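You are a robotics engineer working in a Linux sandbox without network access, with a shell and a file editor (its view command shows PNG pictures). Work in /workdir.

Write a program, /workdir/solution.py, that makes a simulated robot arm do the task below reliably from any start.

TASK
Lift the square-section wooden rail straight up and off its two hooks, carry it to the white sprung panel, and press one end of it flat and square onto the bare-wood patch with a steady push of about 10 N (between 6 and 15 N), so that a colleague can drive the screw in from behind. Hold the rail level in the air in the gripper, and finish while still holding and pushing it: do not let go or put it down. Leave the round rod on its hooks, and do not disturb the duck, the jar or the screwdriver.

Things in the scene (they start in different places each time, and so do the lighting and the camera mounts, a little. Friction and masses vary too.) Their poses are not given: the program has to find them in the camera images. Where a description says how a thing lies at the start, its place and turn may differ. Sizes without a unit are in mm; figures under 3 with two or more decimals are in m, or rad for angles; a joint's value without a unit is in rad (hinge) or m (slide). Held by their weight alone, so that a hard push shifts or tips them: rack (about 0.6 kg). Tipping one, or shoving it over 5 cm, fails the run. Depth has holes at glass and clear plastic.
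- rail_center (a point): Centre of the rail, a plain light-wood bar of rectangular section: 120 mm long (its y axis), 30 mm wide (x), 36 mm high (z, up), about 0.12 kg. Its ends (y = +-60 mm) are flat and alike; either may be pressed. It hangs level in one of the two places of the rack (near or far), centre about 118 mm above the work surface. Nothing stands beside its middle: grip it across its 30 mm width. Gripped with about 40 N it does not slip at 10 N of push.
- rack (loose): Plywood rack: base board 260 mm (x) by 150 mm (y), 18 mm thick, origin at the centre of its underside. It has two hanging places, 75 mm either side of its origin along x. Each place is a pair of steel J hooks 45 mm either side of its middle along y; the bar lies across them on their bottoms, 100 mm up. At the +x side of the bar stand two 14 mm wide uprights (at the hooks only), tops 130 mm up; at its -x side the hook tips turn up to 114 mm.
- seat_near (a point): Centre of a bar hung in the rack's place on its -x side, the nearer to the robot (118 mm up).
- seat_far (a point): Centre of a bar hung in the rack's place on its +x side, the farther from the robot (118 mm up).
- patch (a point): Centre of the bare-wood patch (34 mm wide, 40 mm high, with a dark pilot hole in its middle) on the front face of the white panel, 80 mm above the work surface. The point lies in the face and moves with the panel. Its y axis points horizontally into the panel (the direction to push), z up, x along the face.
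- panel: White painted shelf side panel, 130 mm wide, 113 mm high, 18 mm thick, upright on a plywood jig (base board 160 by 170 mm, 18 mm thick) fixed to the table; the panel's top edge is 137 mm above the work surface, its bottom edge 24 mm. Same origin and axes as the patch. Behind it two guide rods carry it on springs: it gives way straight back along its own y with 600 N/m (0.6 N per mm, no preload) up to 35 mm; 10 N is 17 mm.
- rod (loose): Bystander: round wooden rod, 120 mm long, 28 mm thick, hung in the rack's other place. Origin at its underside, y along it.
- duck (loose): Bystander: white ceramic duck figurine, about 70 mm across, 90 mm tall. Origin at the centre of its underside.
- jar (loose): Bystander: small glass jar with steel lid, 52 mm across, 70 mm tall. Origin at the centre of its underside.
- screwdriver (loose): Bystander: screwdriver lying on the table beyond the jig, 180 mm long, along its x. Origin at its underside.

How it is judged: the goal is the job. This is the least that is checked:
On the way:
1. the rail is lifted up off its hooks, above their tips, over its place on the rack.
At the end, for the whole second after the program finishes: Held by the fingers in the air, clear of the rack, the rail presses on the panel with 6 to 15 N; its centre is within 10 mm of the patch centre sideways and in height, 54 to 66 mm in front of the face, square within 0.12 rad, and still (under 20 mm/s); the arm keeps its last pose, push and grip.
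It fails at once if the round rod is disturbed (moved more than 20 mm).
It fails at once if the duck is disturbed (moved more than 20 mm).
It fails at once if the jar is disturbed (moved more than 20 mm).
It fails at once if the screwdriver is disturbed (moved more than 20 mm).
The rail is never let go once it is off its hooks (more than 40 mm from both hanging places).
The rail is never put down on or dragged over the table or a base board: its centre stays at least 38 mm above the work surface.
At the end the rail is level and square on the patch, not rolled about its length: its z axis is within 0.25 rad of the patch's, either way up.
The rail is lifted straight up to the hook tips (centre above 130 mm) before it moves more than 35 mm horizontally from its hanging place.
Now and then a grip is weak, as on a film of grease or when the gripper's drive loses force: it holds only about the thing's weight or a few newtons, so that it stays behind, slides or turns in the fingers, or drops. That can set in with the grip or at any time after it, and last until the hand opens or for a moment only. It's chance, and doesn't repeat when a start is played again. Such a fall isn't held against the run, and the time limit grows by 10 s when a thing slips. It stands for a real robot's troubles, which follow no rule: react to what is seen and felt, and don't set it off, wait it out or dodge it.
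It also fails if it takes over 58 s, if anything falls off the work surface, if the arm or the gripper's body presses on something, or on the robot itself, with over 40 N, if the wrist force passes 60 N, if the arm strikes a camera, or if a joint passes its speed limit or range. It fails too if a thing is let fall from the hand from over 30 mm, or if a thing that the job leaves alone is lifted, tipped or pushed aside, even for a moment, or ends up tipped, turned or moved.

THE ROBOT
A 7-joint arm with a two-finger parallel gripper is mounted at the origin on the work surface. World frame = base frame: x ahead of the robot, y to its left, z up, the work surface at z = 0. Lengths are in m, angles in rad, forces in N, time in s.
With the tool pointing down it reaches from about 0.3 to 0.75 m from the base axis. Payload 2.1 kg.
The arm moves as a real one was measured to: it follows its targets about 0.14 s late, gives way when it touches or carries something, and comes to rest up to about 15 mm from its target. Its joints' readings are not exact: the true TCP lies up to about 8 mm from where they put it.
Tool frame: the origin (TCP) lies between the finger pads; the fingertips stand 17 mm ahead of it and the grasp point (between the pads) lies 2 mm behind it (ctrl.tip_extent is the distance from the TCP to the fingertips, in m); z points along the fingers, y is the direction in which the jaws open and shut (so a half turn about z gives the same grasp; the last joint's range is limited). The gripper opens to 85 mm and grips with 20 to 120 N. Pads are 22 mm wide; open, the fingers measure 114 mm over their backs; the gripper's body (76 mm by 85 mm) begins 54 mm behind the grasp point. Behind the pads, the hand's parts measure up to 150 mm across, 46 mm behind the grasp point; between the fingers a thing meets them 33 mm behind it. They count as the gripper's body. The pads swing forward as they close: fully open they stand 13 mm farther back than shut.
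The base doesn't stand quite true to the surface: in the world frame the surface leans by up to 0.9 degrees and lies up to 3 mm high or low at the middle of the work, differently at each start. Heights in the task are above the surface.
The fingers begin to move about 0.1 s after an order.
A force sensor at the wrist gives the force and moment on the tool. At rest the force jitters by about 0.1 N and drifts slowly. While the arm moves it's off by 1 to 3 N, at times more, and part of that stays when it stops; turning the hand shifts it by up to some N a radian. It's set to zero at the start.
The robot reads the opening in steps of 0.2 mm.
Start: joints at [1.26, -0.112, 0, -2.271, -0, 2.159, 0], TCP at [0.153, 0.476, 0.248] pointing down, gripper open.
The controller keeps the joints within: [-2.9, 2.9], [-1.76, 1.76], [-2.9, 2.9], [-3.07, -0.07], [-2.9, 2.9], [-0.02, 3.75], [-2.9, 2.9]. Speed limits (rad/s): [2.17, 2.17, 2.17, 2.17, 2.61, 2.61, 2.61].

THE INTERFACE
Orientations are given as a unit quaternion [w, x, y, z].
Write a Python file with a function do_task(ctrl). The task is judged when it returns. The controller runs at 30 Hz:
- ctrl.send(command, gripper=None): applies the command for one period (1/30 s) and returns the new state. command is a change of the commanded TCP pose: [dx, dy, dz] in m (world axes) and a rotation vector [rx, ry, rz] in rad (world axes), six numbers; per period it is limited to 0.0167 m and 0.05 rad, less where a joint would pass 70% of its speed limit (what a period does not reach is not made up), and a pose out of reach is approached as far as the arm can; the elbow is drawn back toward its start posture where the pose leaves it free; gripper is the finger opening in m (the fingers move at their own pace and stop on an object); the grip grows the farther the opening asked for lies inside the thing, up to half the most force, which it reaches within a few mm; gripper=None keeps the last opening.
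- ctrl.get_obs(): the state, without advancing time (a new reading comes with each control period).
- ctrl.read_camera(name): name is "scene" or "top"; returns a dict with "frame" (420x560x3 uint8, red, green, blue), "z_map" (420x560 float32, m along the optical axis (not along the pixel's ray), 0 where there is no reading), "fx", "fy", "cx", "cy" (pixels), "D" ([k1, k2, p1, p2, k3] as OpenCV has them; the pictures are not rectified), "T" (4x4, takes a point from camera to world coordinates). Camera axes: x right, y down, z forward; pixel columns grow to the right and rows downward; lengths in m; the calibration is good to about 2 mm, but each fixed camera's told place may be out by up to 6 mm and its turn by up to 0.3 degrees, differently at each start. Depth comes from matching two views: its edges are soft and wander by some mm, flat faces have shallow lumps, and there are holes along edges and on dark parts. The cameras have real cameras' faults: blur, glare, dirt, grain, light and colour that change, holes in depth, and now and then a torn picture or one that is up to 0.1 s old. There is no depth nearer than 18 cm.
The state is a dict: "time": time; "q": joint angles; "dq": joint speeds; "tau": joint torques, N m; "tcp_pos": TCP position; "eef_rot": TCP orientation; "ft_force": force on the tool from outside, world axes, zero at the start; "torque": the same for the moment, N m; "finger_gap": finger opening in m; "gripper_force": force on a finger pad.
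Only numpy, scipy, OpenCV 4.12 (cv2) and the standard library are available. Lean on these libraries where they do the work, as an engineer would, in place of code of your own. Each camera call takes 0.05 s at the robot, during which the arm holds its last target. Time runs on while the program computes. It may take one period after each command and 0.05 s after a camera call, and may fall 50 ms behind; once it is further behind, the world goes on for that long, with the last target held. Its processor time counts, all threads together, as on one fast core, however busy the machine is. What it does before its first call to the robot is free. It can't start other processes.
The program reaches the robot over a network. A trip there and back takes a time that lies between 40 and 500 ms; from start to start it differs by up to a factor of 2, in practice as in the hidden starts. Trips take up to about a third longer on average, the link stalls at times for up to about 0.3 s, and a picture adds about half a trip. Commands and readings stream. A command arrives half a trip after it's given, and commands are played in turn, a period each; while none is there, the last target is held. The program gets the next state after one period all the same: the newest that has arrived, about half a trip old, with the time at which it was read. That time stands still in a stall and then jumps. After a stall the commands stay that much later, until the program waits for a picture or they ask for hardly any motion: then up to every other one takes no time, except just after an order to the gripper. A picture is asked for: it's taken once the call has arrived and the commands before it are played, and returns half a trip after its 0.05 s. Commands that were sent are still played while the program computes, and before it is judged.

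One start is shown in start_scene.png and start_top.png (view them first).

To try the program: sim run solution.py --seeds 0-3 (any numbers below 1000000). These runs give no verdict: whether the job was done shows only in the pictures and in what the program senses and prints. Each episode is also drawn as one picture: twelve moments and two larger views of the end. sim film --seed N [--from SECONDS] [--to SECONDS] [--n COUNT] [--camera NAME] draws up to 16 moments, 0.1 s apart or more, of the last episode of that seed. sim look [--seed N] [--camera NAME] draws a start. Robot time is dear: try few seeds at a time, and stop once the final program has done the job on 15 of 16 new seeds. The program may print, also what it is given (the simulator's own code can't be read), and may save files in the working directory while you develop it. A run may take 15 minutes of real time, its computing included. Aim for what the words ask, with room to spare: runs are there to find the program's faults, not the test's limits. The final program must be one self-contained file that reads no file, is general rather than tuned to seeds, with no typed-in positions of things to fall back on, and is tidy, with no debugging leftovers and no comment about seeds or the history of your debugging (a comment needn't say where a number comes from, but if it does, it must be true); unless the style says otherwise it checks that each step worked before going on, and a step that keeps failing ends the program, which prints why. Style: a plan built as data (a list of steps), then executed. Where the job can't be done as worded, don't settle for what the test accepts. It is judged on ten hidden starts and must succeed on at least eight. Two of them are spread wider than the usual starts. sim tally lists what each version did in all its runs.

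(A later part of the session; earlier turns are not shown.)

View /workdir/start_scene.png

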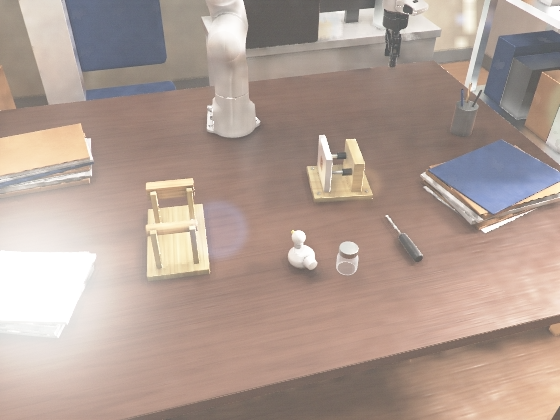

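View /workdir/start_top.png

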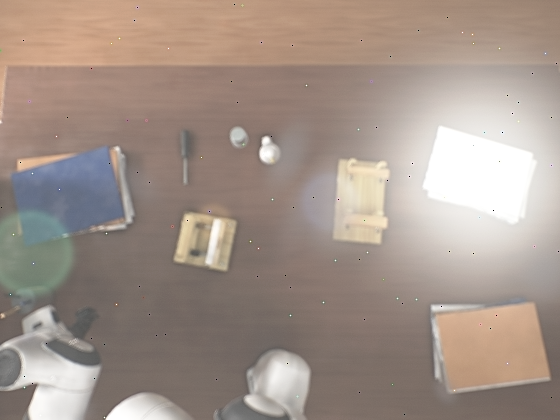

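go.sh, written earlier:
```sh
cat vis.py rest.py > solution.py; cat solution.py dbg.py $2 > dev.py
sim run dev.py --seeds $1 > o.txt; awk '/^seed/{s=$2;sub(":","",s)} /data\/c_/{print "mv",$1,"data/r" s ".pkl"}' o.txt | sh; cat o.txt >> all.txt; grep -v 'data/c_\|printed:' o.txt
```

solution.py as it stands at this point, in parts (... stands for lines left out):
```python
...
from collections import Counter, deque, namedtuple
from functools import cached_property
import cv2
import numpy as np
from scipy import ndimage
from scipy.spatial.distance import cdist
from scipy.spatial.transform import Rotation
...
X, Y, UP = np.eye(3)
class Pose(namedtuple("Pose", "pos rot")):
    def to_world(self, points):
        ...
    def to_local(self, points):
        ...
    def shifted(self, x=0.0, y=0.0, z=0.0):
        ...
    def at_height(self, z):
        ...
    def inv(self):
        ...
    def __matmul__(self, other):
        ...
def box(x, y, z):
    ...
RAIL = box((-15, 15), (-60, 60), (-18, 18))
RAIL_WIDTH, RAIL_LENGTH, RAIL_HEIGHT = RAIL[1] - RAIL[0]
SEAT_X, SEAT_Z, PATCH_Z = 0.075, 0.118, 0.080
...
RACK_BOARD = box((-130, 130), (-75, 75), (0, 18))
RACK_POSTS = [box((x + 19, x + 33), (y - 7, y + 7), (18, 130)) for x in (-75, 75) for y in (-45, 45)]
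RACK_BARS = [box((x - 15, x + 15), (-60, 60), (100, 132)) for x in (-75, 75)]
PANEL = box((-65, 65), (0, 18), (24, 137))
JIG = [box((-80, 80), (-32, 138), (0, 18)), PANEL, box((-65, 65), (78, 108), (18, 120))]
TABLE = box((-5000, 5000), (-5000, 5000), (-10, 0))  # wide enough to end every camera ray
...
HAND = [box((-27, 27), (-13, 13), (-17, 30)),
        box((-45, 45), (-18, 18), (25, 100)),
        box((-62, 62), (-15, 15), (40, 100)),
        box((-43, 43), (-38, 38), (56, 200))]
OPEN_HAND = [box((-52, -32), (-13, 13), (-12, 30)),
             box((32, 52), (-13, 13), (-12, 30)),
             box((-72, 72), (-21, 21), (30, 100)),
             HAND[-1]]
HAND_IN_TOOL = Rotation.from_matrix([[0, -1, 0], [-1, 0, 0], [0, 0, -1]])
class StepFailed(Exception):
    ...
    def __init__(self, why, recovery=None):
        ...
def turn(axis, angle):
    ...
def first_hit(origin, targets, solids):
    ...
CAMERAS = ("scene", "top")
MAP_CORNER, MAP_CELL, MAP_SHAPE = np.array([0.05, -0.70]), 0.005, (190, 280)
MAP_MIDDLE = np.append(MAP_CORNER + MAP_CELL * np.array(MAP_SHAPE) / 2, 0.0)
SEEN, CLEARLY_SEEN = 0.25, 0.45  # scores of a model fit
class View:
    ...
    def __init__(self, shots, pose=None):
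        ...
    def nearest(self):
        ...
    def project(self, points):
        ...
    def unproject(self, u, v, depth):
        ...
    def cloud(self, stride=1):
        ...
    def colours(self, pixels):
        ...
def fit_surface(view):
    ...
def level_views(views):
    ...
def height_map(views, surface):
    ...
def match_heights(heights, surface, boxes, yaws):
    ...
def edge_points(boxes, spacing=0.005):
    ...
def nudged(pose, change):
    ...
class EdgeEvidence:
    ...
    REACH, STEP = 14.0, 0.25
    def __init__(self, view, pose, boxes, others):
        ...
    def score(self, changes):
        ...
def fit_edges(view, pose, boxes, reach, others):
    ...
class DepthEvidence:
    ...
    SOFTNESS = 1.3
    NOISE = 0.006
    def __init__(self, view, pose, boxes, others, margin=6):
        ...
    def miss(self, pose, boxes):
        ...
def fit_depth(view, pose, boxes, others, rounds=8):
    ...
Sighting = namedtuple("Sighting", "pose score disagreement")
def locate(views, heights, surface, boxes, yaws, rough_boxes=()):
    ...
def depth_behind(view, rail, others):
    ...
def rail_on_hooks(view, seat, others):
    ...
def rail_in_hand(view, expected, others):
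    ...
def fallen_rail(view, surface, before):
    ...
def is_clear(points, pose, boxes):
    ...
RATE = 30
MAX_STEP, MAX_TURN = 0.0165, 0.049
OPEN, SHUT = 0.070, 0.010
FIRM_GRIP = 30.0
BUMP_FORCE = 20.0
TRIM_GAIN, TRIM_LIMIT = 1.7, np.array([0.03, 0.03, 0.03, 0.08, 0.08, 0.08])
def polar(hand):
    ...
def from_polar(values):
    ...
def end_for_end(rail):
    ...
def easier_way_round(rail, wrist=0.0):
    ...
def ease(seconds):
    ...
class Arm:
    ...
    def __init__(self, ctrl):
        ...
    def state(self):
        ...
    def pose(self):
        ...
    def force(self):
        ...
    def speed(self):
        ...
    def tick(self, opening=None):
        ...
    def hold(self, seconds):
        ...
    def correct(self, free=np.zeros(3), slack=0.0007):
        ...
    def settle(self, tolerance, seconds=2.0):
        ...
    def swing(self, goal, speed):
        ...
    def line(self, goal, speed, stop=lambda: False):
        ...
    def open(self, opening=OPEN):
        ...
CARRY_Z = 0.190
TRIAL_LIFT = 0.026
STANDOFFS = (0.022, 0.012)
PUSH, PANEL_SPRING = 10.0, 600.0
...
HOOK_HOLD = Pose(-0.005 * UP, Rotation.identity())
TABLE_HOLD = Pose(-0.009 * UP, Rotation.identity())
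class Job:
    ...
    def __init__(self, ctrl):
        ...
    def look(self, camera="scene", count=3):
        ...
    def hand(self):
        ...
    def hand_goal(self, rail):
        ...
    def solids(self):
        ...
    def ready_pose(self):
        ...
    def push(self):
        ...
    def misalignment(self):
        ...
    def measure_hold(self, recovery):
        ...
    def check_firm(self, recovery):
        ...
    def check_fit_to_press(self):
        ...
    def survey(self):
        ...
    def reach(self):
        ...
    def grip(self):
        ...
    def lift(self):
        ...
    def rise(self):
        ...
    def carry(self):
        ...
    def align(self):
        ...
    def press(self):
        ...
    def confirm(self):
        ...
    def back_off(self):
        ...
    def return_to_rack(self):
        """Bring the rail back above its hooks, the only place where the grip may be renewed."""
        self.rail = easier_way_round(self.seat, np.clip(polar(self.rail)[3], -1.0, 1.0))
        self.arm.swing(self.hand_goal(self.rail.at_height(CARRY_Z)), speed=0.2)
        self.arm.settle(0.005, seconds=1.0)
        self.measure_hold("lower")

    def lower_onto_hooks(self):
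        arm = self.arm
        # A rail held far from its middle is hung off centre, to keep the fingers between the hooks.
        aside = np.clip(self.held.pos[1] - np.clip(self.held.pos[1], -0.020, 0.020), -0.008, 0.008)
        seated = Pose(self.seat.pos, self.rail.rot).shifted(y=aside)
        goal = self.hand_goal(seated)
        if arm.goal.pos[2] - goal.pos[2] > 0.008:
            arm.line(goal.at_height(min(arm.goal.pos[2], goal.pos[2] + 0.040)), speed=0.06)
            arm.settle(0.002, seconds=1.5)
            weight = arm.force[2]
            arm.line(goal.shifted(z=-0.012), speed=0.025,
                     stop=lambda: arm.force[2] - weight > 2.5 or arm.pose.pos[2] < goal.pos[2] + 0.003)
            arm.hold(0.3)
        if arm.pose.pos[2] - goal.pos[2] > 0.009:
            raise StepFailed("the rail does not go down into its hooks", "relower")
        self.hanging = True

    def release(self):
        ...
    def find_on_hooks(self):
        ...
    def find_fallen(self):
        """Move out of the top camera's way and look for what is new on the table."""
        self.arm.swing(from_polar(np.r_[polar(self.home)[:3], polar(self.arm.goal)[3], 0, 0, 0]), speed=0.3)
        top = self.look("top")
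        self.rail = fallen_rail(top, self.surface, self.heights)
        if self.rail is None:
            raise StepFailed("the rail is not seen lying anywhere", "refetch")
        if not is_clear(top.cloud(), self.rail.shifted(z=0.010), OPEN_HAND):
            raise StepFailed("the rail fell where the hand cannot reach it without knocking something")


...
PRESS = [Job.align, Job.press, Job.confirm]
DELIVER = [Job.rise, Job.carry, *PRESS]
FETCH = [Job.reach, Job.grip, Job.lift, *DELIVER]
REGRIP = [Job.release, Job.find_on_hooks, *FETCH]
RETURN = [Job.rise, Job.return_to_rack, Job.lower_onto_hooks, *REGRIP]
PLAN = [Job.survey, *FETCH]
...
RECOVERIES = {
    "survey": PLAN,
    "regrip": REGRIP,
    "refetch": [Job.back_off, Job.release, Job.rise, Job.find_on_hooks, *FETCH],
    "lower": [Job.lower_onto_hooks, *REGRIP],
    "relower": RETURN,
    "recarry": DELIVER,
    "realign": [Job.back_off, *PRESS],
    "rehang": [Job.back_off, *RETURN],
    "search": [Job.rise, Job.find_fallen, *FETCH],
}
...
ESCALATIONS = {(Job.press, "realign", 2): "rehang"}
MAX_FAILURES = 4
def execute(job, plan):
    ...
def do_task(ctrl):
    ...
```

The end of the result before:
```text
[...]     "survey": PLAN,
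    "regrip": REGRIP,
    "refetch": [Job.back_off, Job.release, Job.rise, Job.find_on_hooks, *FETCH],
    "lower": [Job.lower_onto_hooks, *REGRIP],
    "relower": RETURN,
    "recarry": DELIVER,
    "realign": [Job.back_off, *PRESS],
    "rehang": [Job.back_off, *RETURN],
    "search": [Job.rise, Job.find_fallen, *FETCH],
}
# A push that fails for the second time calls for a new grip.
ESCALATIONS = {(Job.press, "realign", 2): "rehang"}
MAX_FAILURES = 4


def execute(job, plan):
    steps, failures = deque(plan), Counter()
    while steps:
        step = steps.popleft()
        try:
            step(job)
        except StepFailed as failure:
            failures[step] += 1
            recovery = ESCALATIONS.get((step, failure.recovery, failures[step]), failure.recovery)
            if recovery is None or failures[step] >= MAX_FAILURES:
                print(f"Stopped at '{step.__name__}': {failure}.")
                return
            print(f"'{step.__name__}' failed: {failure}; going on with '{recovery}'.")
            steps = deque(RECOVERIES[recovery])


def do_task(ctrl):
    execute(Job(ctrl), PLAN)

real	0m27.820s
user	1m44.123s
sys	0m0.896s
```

```bash
cd /workdir; python3 - <<'E'
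s=open('rest.py').read()
s=s.replace("    def lower_onto_hooks(self):\n",'    def lower_onto_hooks(self):\n        """Seat the rail in its hooks, so that the fingers can open and grip again."""\n').replace("self.rail.shifted(z=0.010), OPEN_HAND","self.rail @ TABLE_HOLD.inv(), OPEN_HAND")
open('rest.py','w').write(s)
E
cat vis.py rest.py > solution.py; sim run solution.py --seeds 100-107
```

```text
seed 100: ran (28.52 s, 1.03 s of it while the program computed)
  peaks (forces smoothed over 0.04 s; joint_speed as a share of its limit): {'wrist_N': 10.35, 'joint_speed': 0.27}
  printed:
    'grip' failed: the grip has lost its force; going on with 'regrip'.
    Holding the rail on the patch: 9.8 N, 2.3 mm off centre, 0.009 rad off square.
seed 101: ran (27.52 s, 0.78 s of it while the program computed)
  peaks (forces smoothed over 0.04 s; joint_speed as a share of its limit): {'wrist_N': 9.32, 'joint_speed': 0.31}
  printed:
    Holding the rail on the patch: 9.6 N, 2.3 mm off centre, 0.010 rad off square.
seed 102: ran (29.65 s, 1.16 s of it while the program computed)
  peaks (forces smoothed over 0.04 s; joint_speed as a share of its limit): {'wrist_N': 9.58, 'joint_speed': 0.26}
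  printed:
    Holding the rail on the patch: 9.6 N, 4.8 mm off centre, 0.019 rad off square.
seed 103: ran (23.7 s, 0.52 s of it while the program computed)
  peaks (forces smoothed over 0.04 s; joint_speed as a share of its limit): {'wrist_N': 10.11, 'joint_speed': 0.38}
  printed:
    Holding the rail on the patch: 10.3 N, 2.1 mm off centre, 0.017 rad off square.
seed 104: ran (24.07 s, 0.94 s of it while the program computed)
  peaks (forces smoothed over 0.04 s; joint_speed as a share of its limit): {'wrist_N': 9.38, 'joint_speed': 0.25}
  printed:
    Holding the rail on the patch: 9.5 N, 1.6 mm off centre, 0.004 rad off square.
seed 105: ran (24.77 s, 1.12 s of it while the program computed)
  peaks (forces smoothed over 0.04 s; joint_speed as a share of its limit): {'wrist_N': 9.16, 'joint_speed': 0.28}
  printed:
    Holding the rail on the patch: 9.4 N, 2.0 mm off centre, 0.031 rad off square.
seed 106: ran (23.77 s, 0.48 s of it while the program computed)
  peaks (forces smoothed over 0.04 s; joint_speed as a share of its limit): {'wrist_N': 10.03, 'joint_speed': 0.36}
  printed:
    Holding the rail on the patch: 9.8 N, 3.3 mm off centre, 0.004 rad off square.
seed 107: ran (26.21 s, 0.83 s of it while the program computed)
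  peaks (forces smoothed over 0.04 s; joint_speed as a share of its limit): {'wrist_N': 9.42, 'joint_speed': 0.49}
  printed:
    Holding the rail on the patch: 9.6 N, 0.4 mm off centre, 0.011 rad off square.
seed 100 drawn, picture: /workdir/pics/film_73_100.png
seed 101 drawn, picture: /workdir/pics/film_73_101.png
seed 102 drawn, picture: /workdir/pics/film_73_102.png
seed 103 drawn, picture: /workdir/pics/film_73_103.png
seed 104 drawn, picture: /workdir/pics/film_73_104.png
seed 105 drawn, picture: /workdir/pics/film_73_105.png
seed 106 drawn, picture: /workdir/pics/film_73_106.png
seed 107 drawn, picture: /workdir/pics/film_73_107.png
8 run
```

```bash
cd /workdir; sim run solution.py --seeds 108-115 | grep -v drawn; cat > m.py <<'E'
import cv2,glob,numpy as np
for n,R in(('a',range(100,108)),('b',range(108,116))):
    A=[]
    for s in R:
        im=cv2.imread(glob.glob(f'pics/film_*_{s}.png')[0]);a=np.hstack([im[770:1060,130:450],im[770:1060,720:1080]]);a=cv2.resize(a,None,fx=1.4,fy=1.4,interpolation=2);cv2.putText(a,str(s),(5,25),0,.8,(0,255,0),2);A.append(a)
    cv2.imwrite(f'end_{n}.png',np.vstack([np.hstack(A[i:i+2]) for i in range(0,8,2)]))
E
python3 m.py
```

View /workdir/end_a.png

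View /workdir/end_b.png

```text
seed 108: ran (25.78 s, 0.48 s of it while the program computed)
  peaks (forces smoothed over 0.04 s; joint_speed as a share of its limit): {'wrist_N': 10.03, 'joint_speed': 0.25}
  printed:
    Holding the rail on the patch: 9.8 N, 1.2 mm off centre, 0.051 rad off square.
seed 109: ran (26.41 s, 0.53 s of it while the program computed)
  peaks (forces smoothed over 0.04 s; joint_speed as a share of its limit): {'wrist_N': 9.33, 'joint_speed': 0.26}
  printed:
    Holding the rail on the patch: 9.8 N, 0.9 mm off centre, 0.007 rad off square.
seed 110: ran (31.07 s, 1.01 s of it while the program computed)
  peaks (forces smoothed over 0.04 s; joint_speed as a share of its limit): {'wrist_N': 9.58, 'joint_speed': 0.35}
  printed:
    'grip' failed: the grip has lost its force; going on with 'regrip'.
    Holding the rail on the patch: 9.7 N, 1.8 mm off centre, 0.039 rad off square.
seed 111: ran (26.44 s, 0.47 s of it while the program computed)
  peaks (forces smoothed over 0.04 s; joint_speed as a share of its limit): {'wrist_N': 9.89, 'joint_speed': 0.29}
  printed:
    Holding the rail on the patch: 9.8 N, 3.3 mm off centre, 0.010 rad off square.
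seed 112: ran (26.24 s, 0.5 s of it while the program computed)
  peaks (forces smoothed over 0.04 s; joint_speed as a share of its limit): {'wrist_N': 9.38, 'joint_speed': 0.31}
  printed:
    Holding the rail on the patch: 9.4 N, 1.7 mm off centre, 0.009 rad off square.
seed 113: ran (25.94 s, 0.64 s of it while the program computed)
  peaks (forces smoothed over 0.04 s; joint_speed as a share of its limit): {'wrist_N': 9.93, 'joint_speed': 0.41}
  printed:
    Holding the rail on the patch: 9.7 N, 2.2 mm off centre, 0.034 rad off square.
seed 114: ran (25.16 s, 0.57 s of it while the program computed)
  peaks (forces smoothed over 0.04 s; joint_speed as a share of its limit): {'wrist_N': 9.5, 'joint_speed': 0.28}
  printed:
    Holding the rail on the patch: 9.7 N, 2.5 mm off centre, 0.006 rad off square.
seed 115: ran (26.02 s, 0.56 s of it while the program computed)
  peaks (forces smoothed over 0.04 s; joint_speed as a share of its limit): {'wrist_N': 9.86, 'joint_speed': 0.3}
  printed:
    Holding the rail on the patch: 10.0 N, 3.4 mm off centre, 0.016 rad off square.
8 run
```

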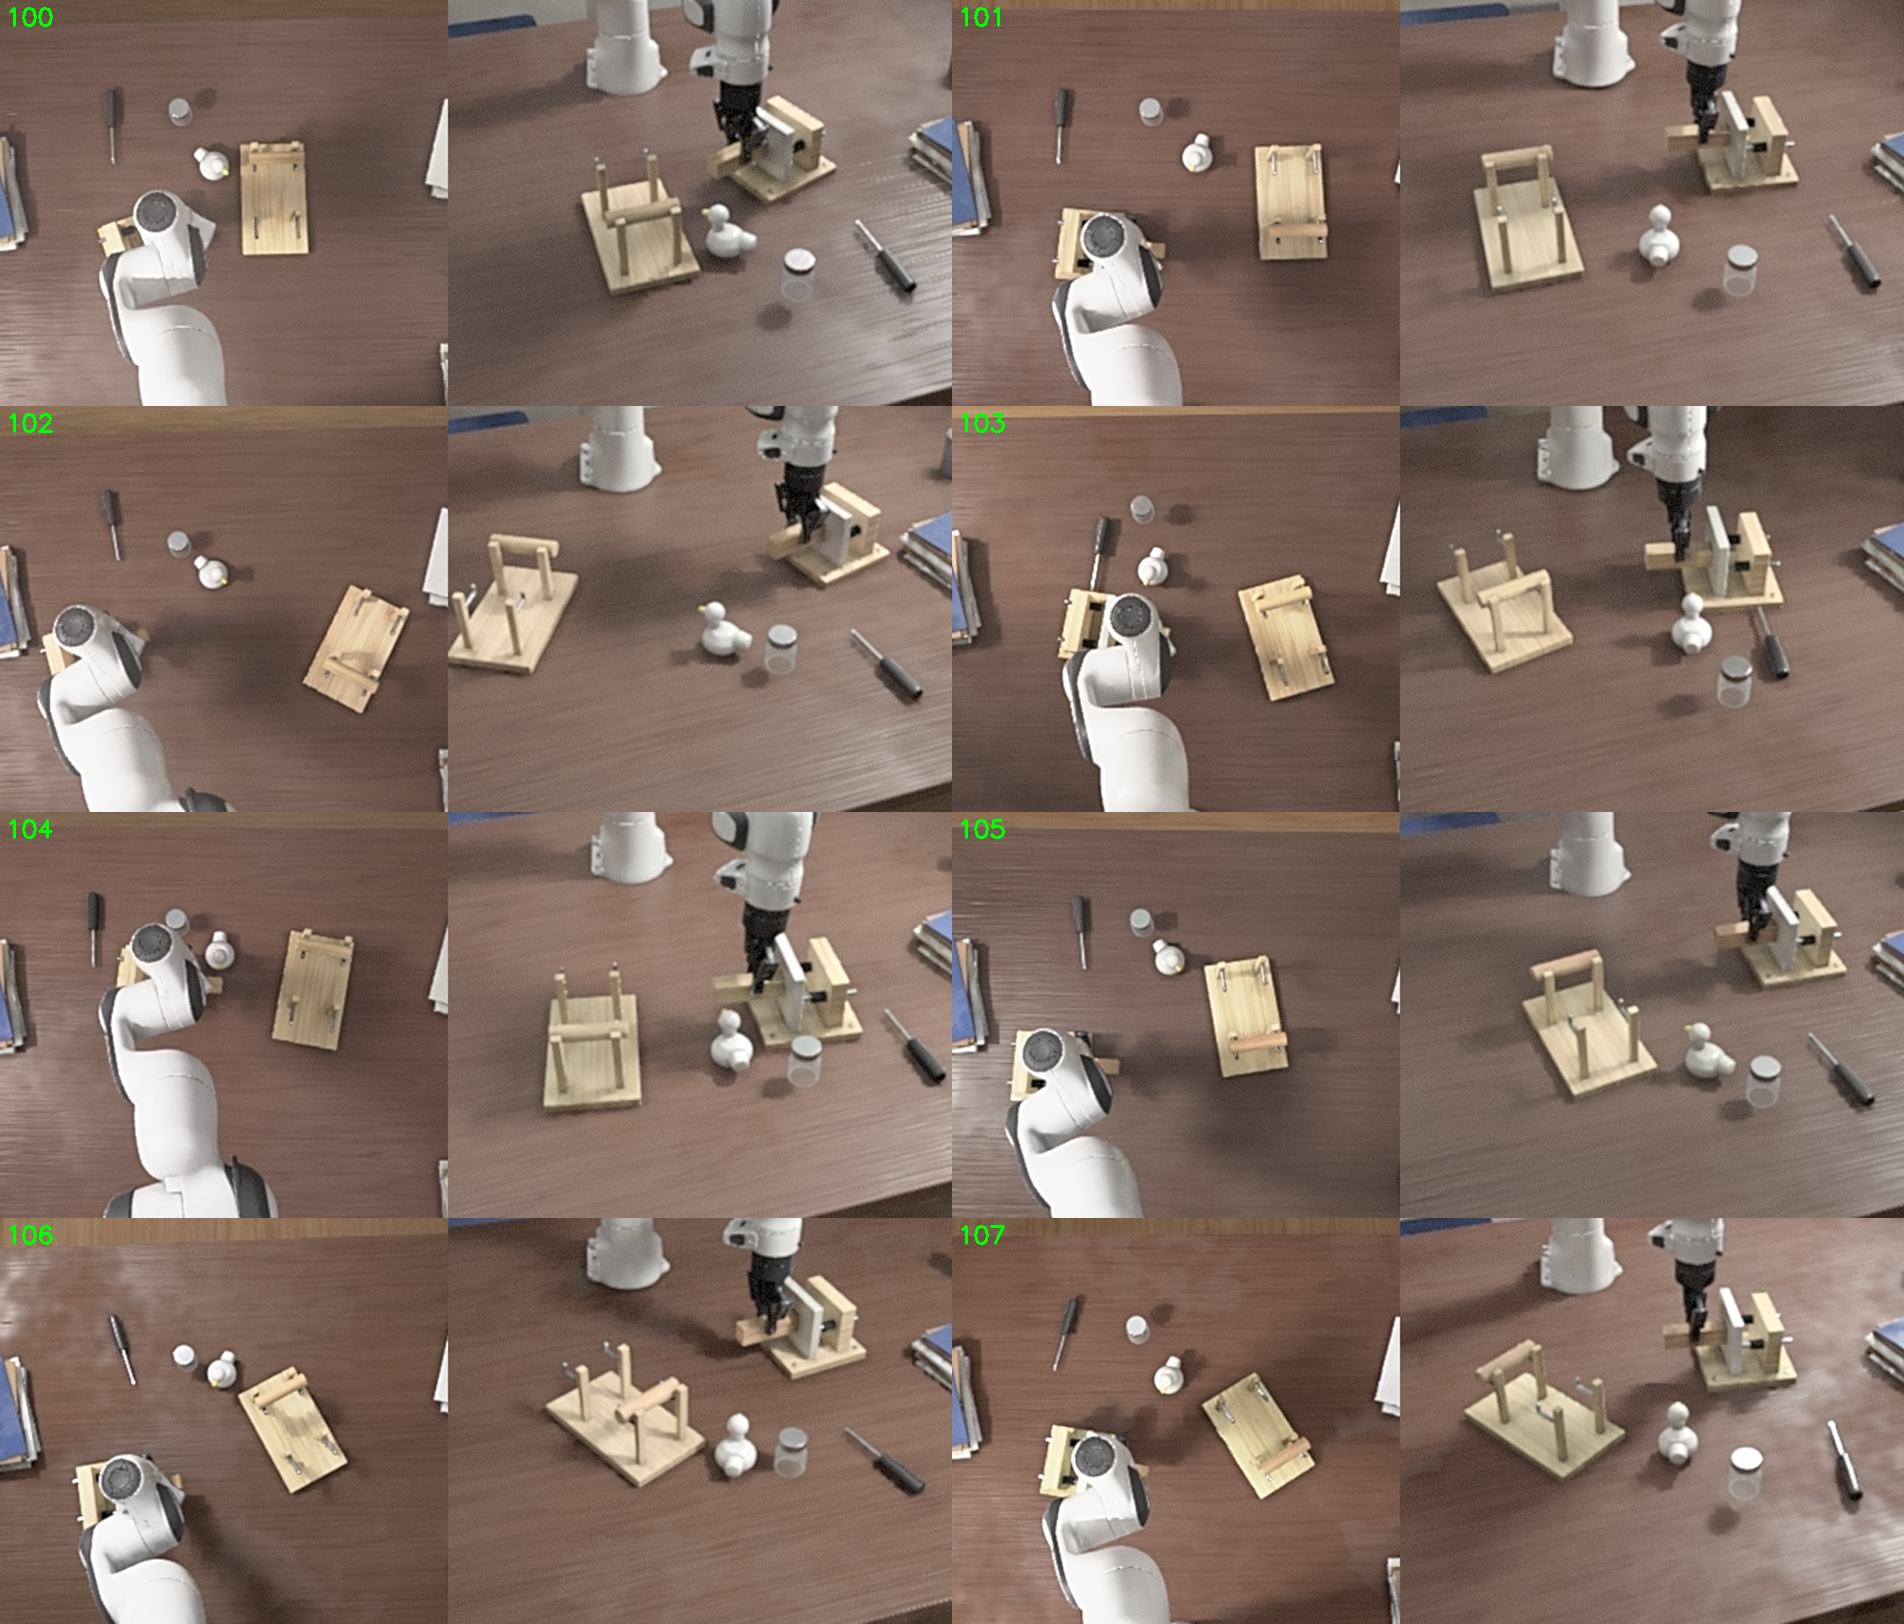

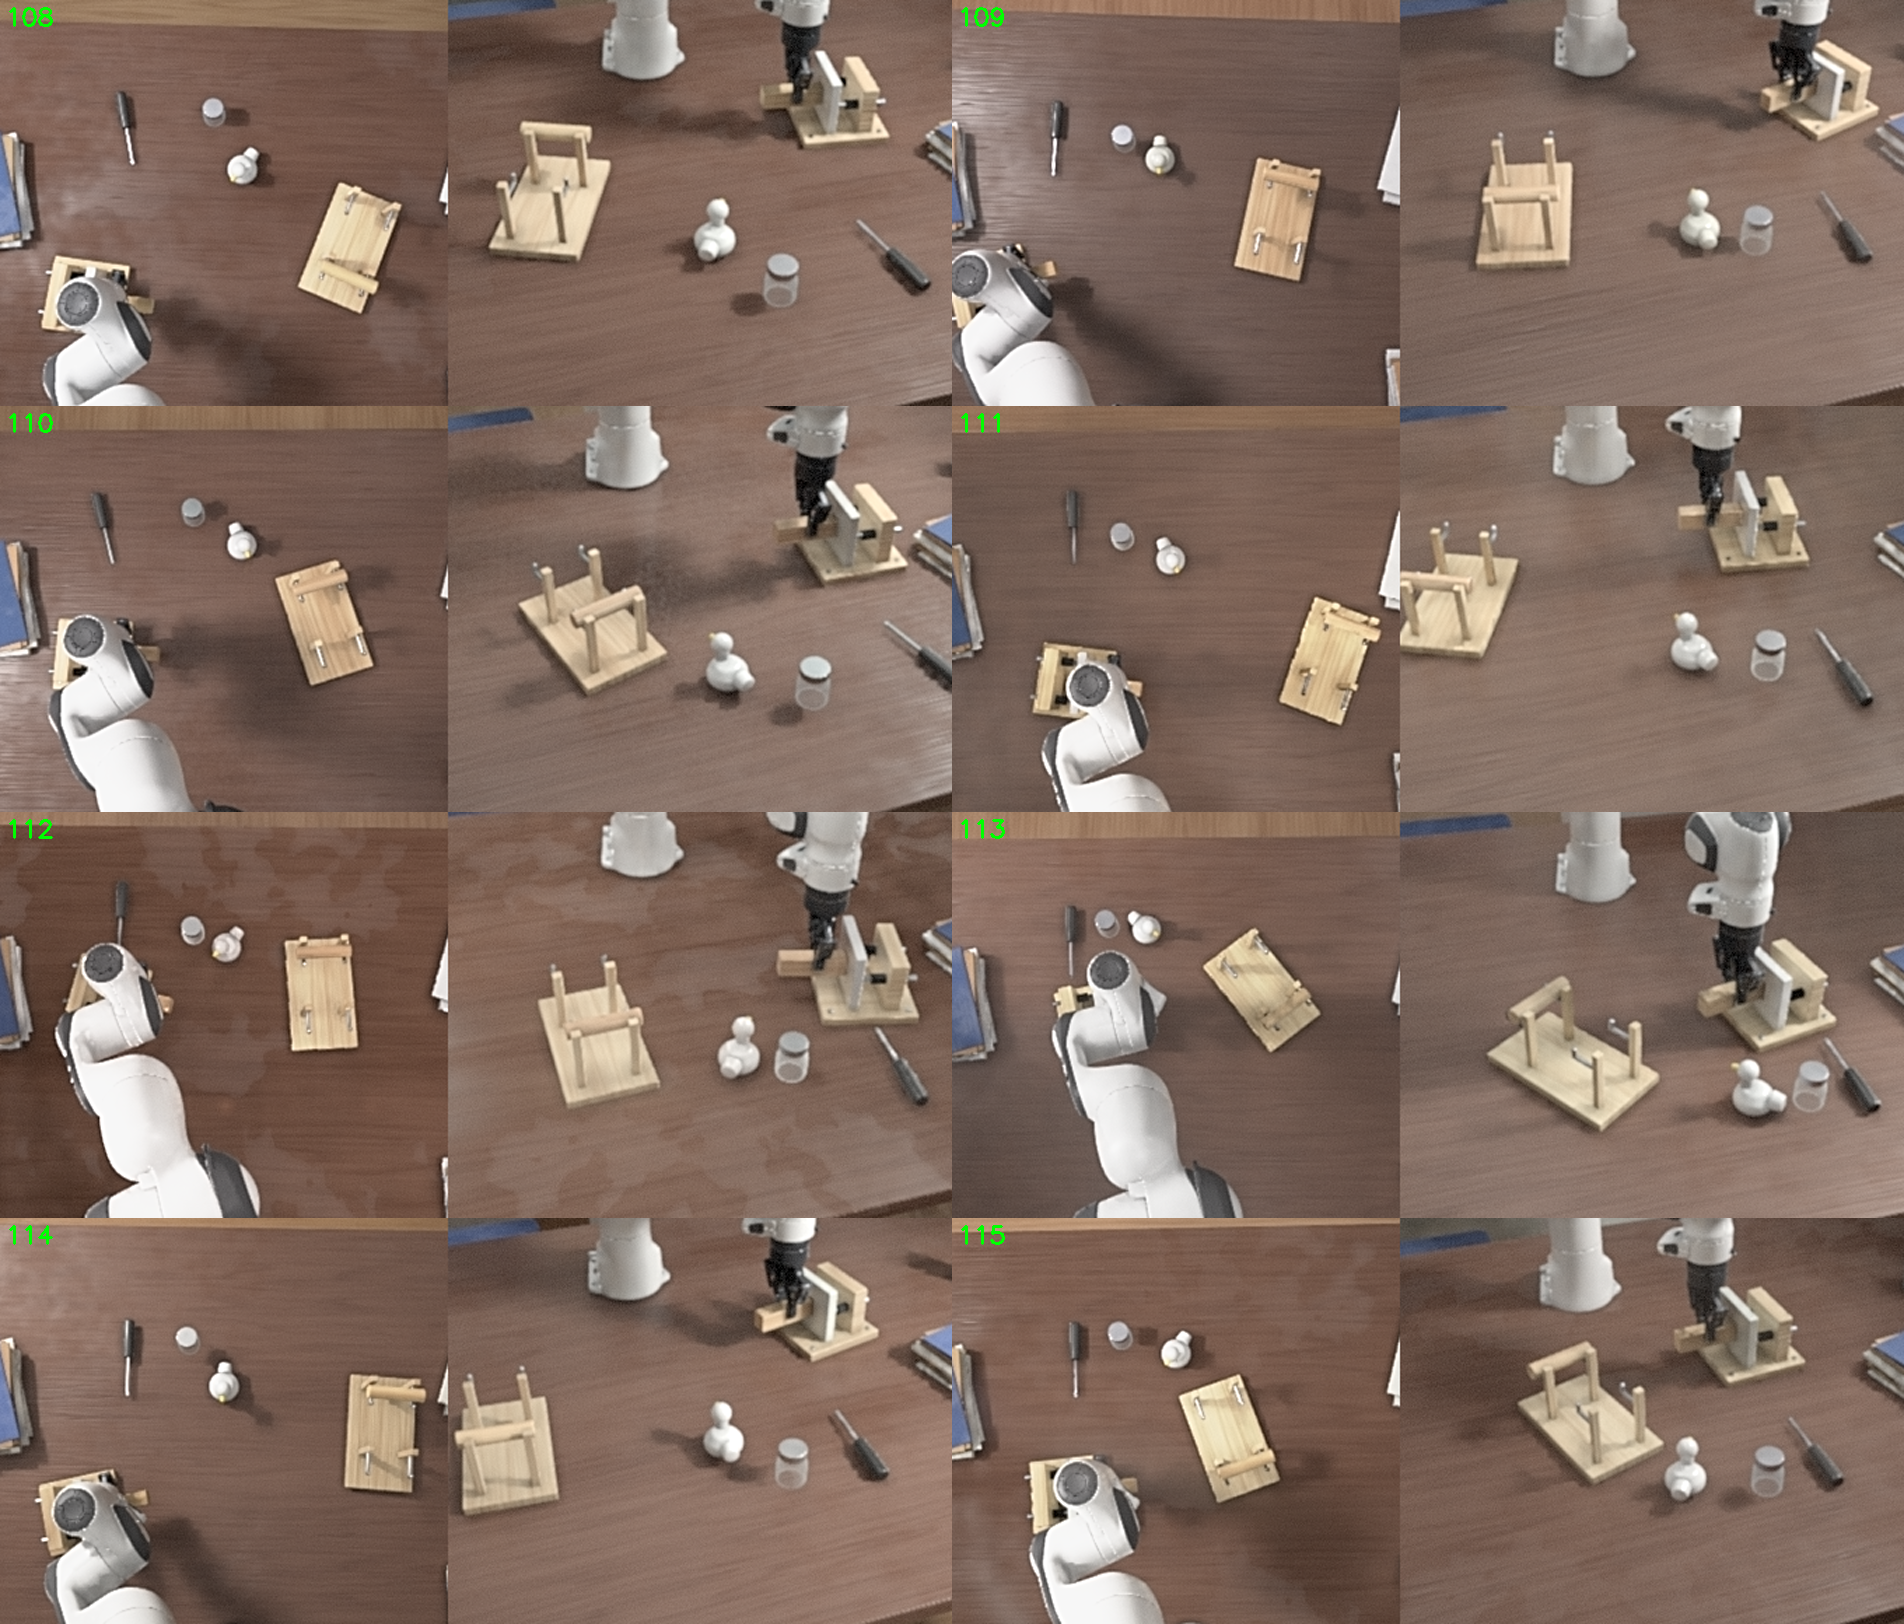

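```bash
cd /workdir; sim tally; grep -nE 'seed|pickle|import |print\(' solution.py; wc -l solution.py; mkdir -p dev; mv data *.txt go.sh d.png all_*.png end_*.png dev/; for f in *.py; do [ $f = solution.py ] || mv $f dev/; done; rm -rf __pycache__; ls
```

```text
versions 1-5: 52 runs
version 6, dev.py: 1 runs, on seeds 8; peak wrist force 9 N, highest fall 0 mm, largest shift of a thing to be left alone 0 mm
version 7, dev.py: 1 runs, on seeds 9; peak wrist force 10 N, highest fall 0 mm, largest shift of a thing to be left alone 0 mm
version 8, dev.py: 1 runs, on seeds 10; peak wrist force 10 N, highest fall 0 mm, largest shift of a thing to be left alone 0 mm
version 9, dev.py: 1 runs, on seeds 11; peak wrist force 10 N, highest fall 0 mm, largest shift of a thing to be left alone 0 mm
version 10, dev.py: 1 runs, on seeds 12; peak wrist force 9 N, highest fall 0 mm, largest shift of a thing to be left alone 0 mm
version 11, dev.py: 1 runs, on seeds 10; peak wrist force 5 N, highest fall 26 mm, largest shift of a thing to be left alone 0 mm
version 12, dev.py: 2 runs, on seeds 12-13; peak wrist force 10 N, highest fall 30 mm, largest shift of a thing to be left alone 2 mm
version 13, dev.py: 2 runs, on seeds 14-15; peak wrist force 10 N, highest fall 0 mm, largest shift of a thing to be left alone 0 mm
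version 14, dev.py: 1 runs, on seeds 0; peak wrist force 6 N, highest fall 0 mm, largest shift of a thing to be left alone 3 mm
version 15, dev.py: 1 runs, on seeds 24; peak wrist force 11 N, highest fall 0 mm, largest shift of a thing to be left alone 0 mm
version 16, dev.py: 1 runs, on seeds 0; peak wrist force 10 N, highest fall 0 mm, largest shift of a thing to be left alone 0 mm
version 17, solution.py as it stands: 16 runs, on seeds 100-115; peak wrist force 10 N, highest fall 0 mm, largest shift of a thing to be left alone 2 mm
7:from collections import Counter, deque, namedtuple
8:from functools import cached_property
10:import cv2
11:import numpy as np
12:from scipy import ndimage
13:from scipy.spatial.distance import cdist
14:from scipy.spatial.transform import Rotation
761:        print(f"Holding the rail on the patch: {report}.")
853:                print(f"Stopped at '{step.__name__}': {failure}.")
855:            print(f"'{step.__name__}' failed: {failure}; going on with '{recovery}'.")
860 solution.py
dev
pics
solution.py
start_scene.png
start_top.png
```

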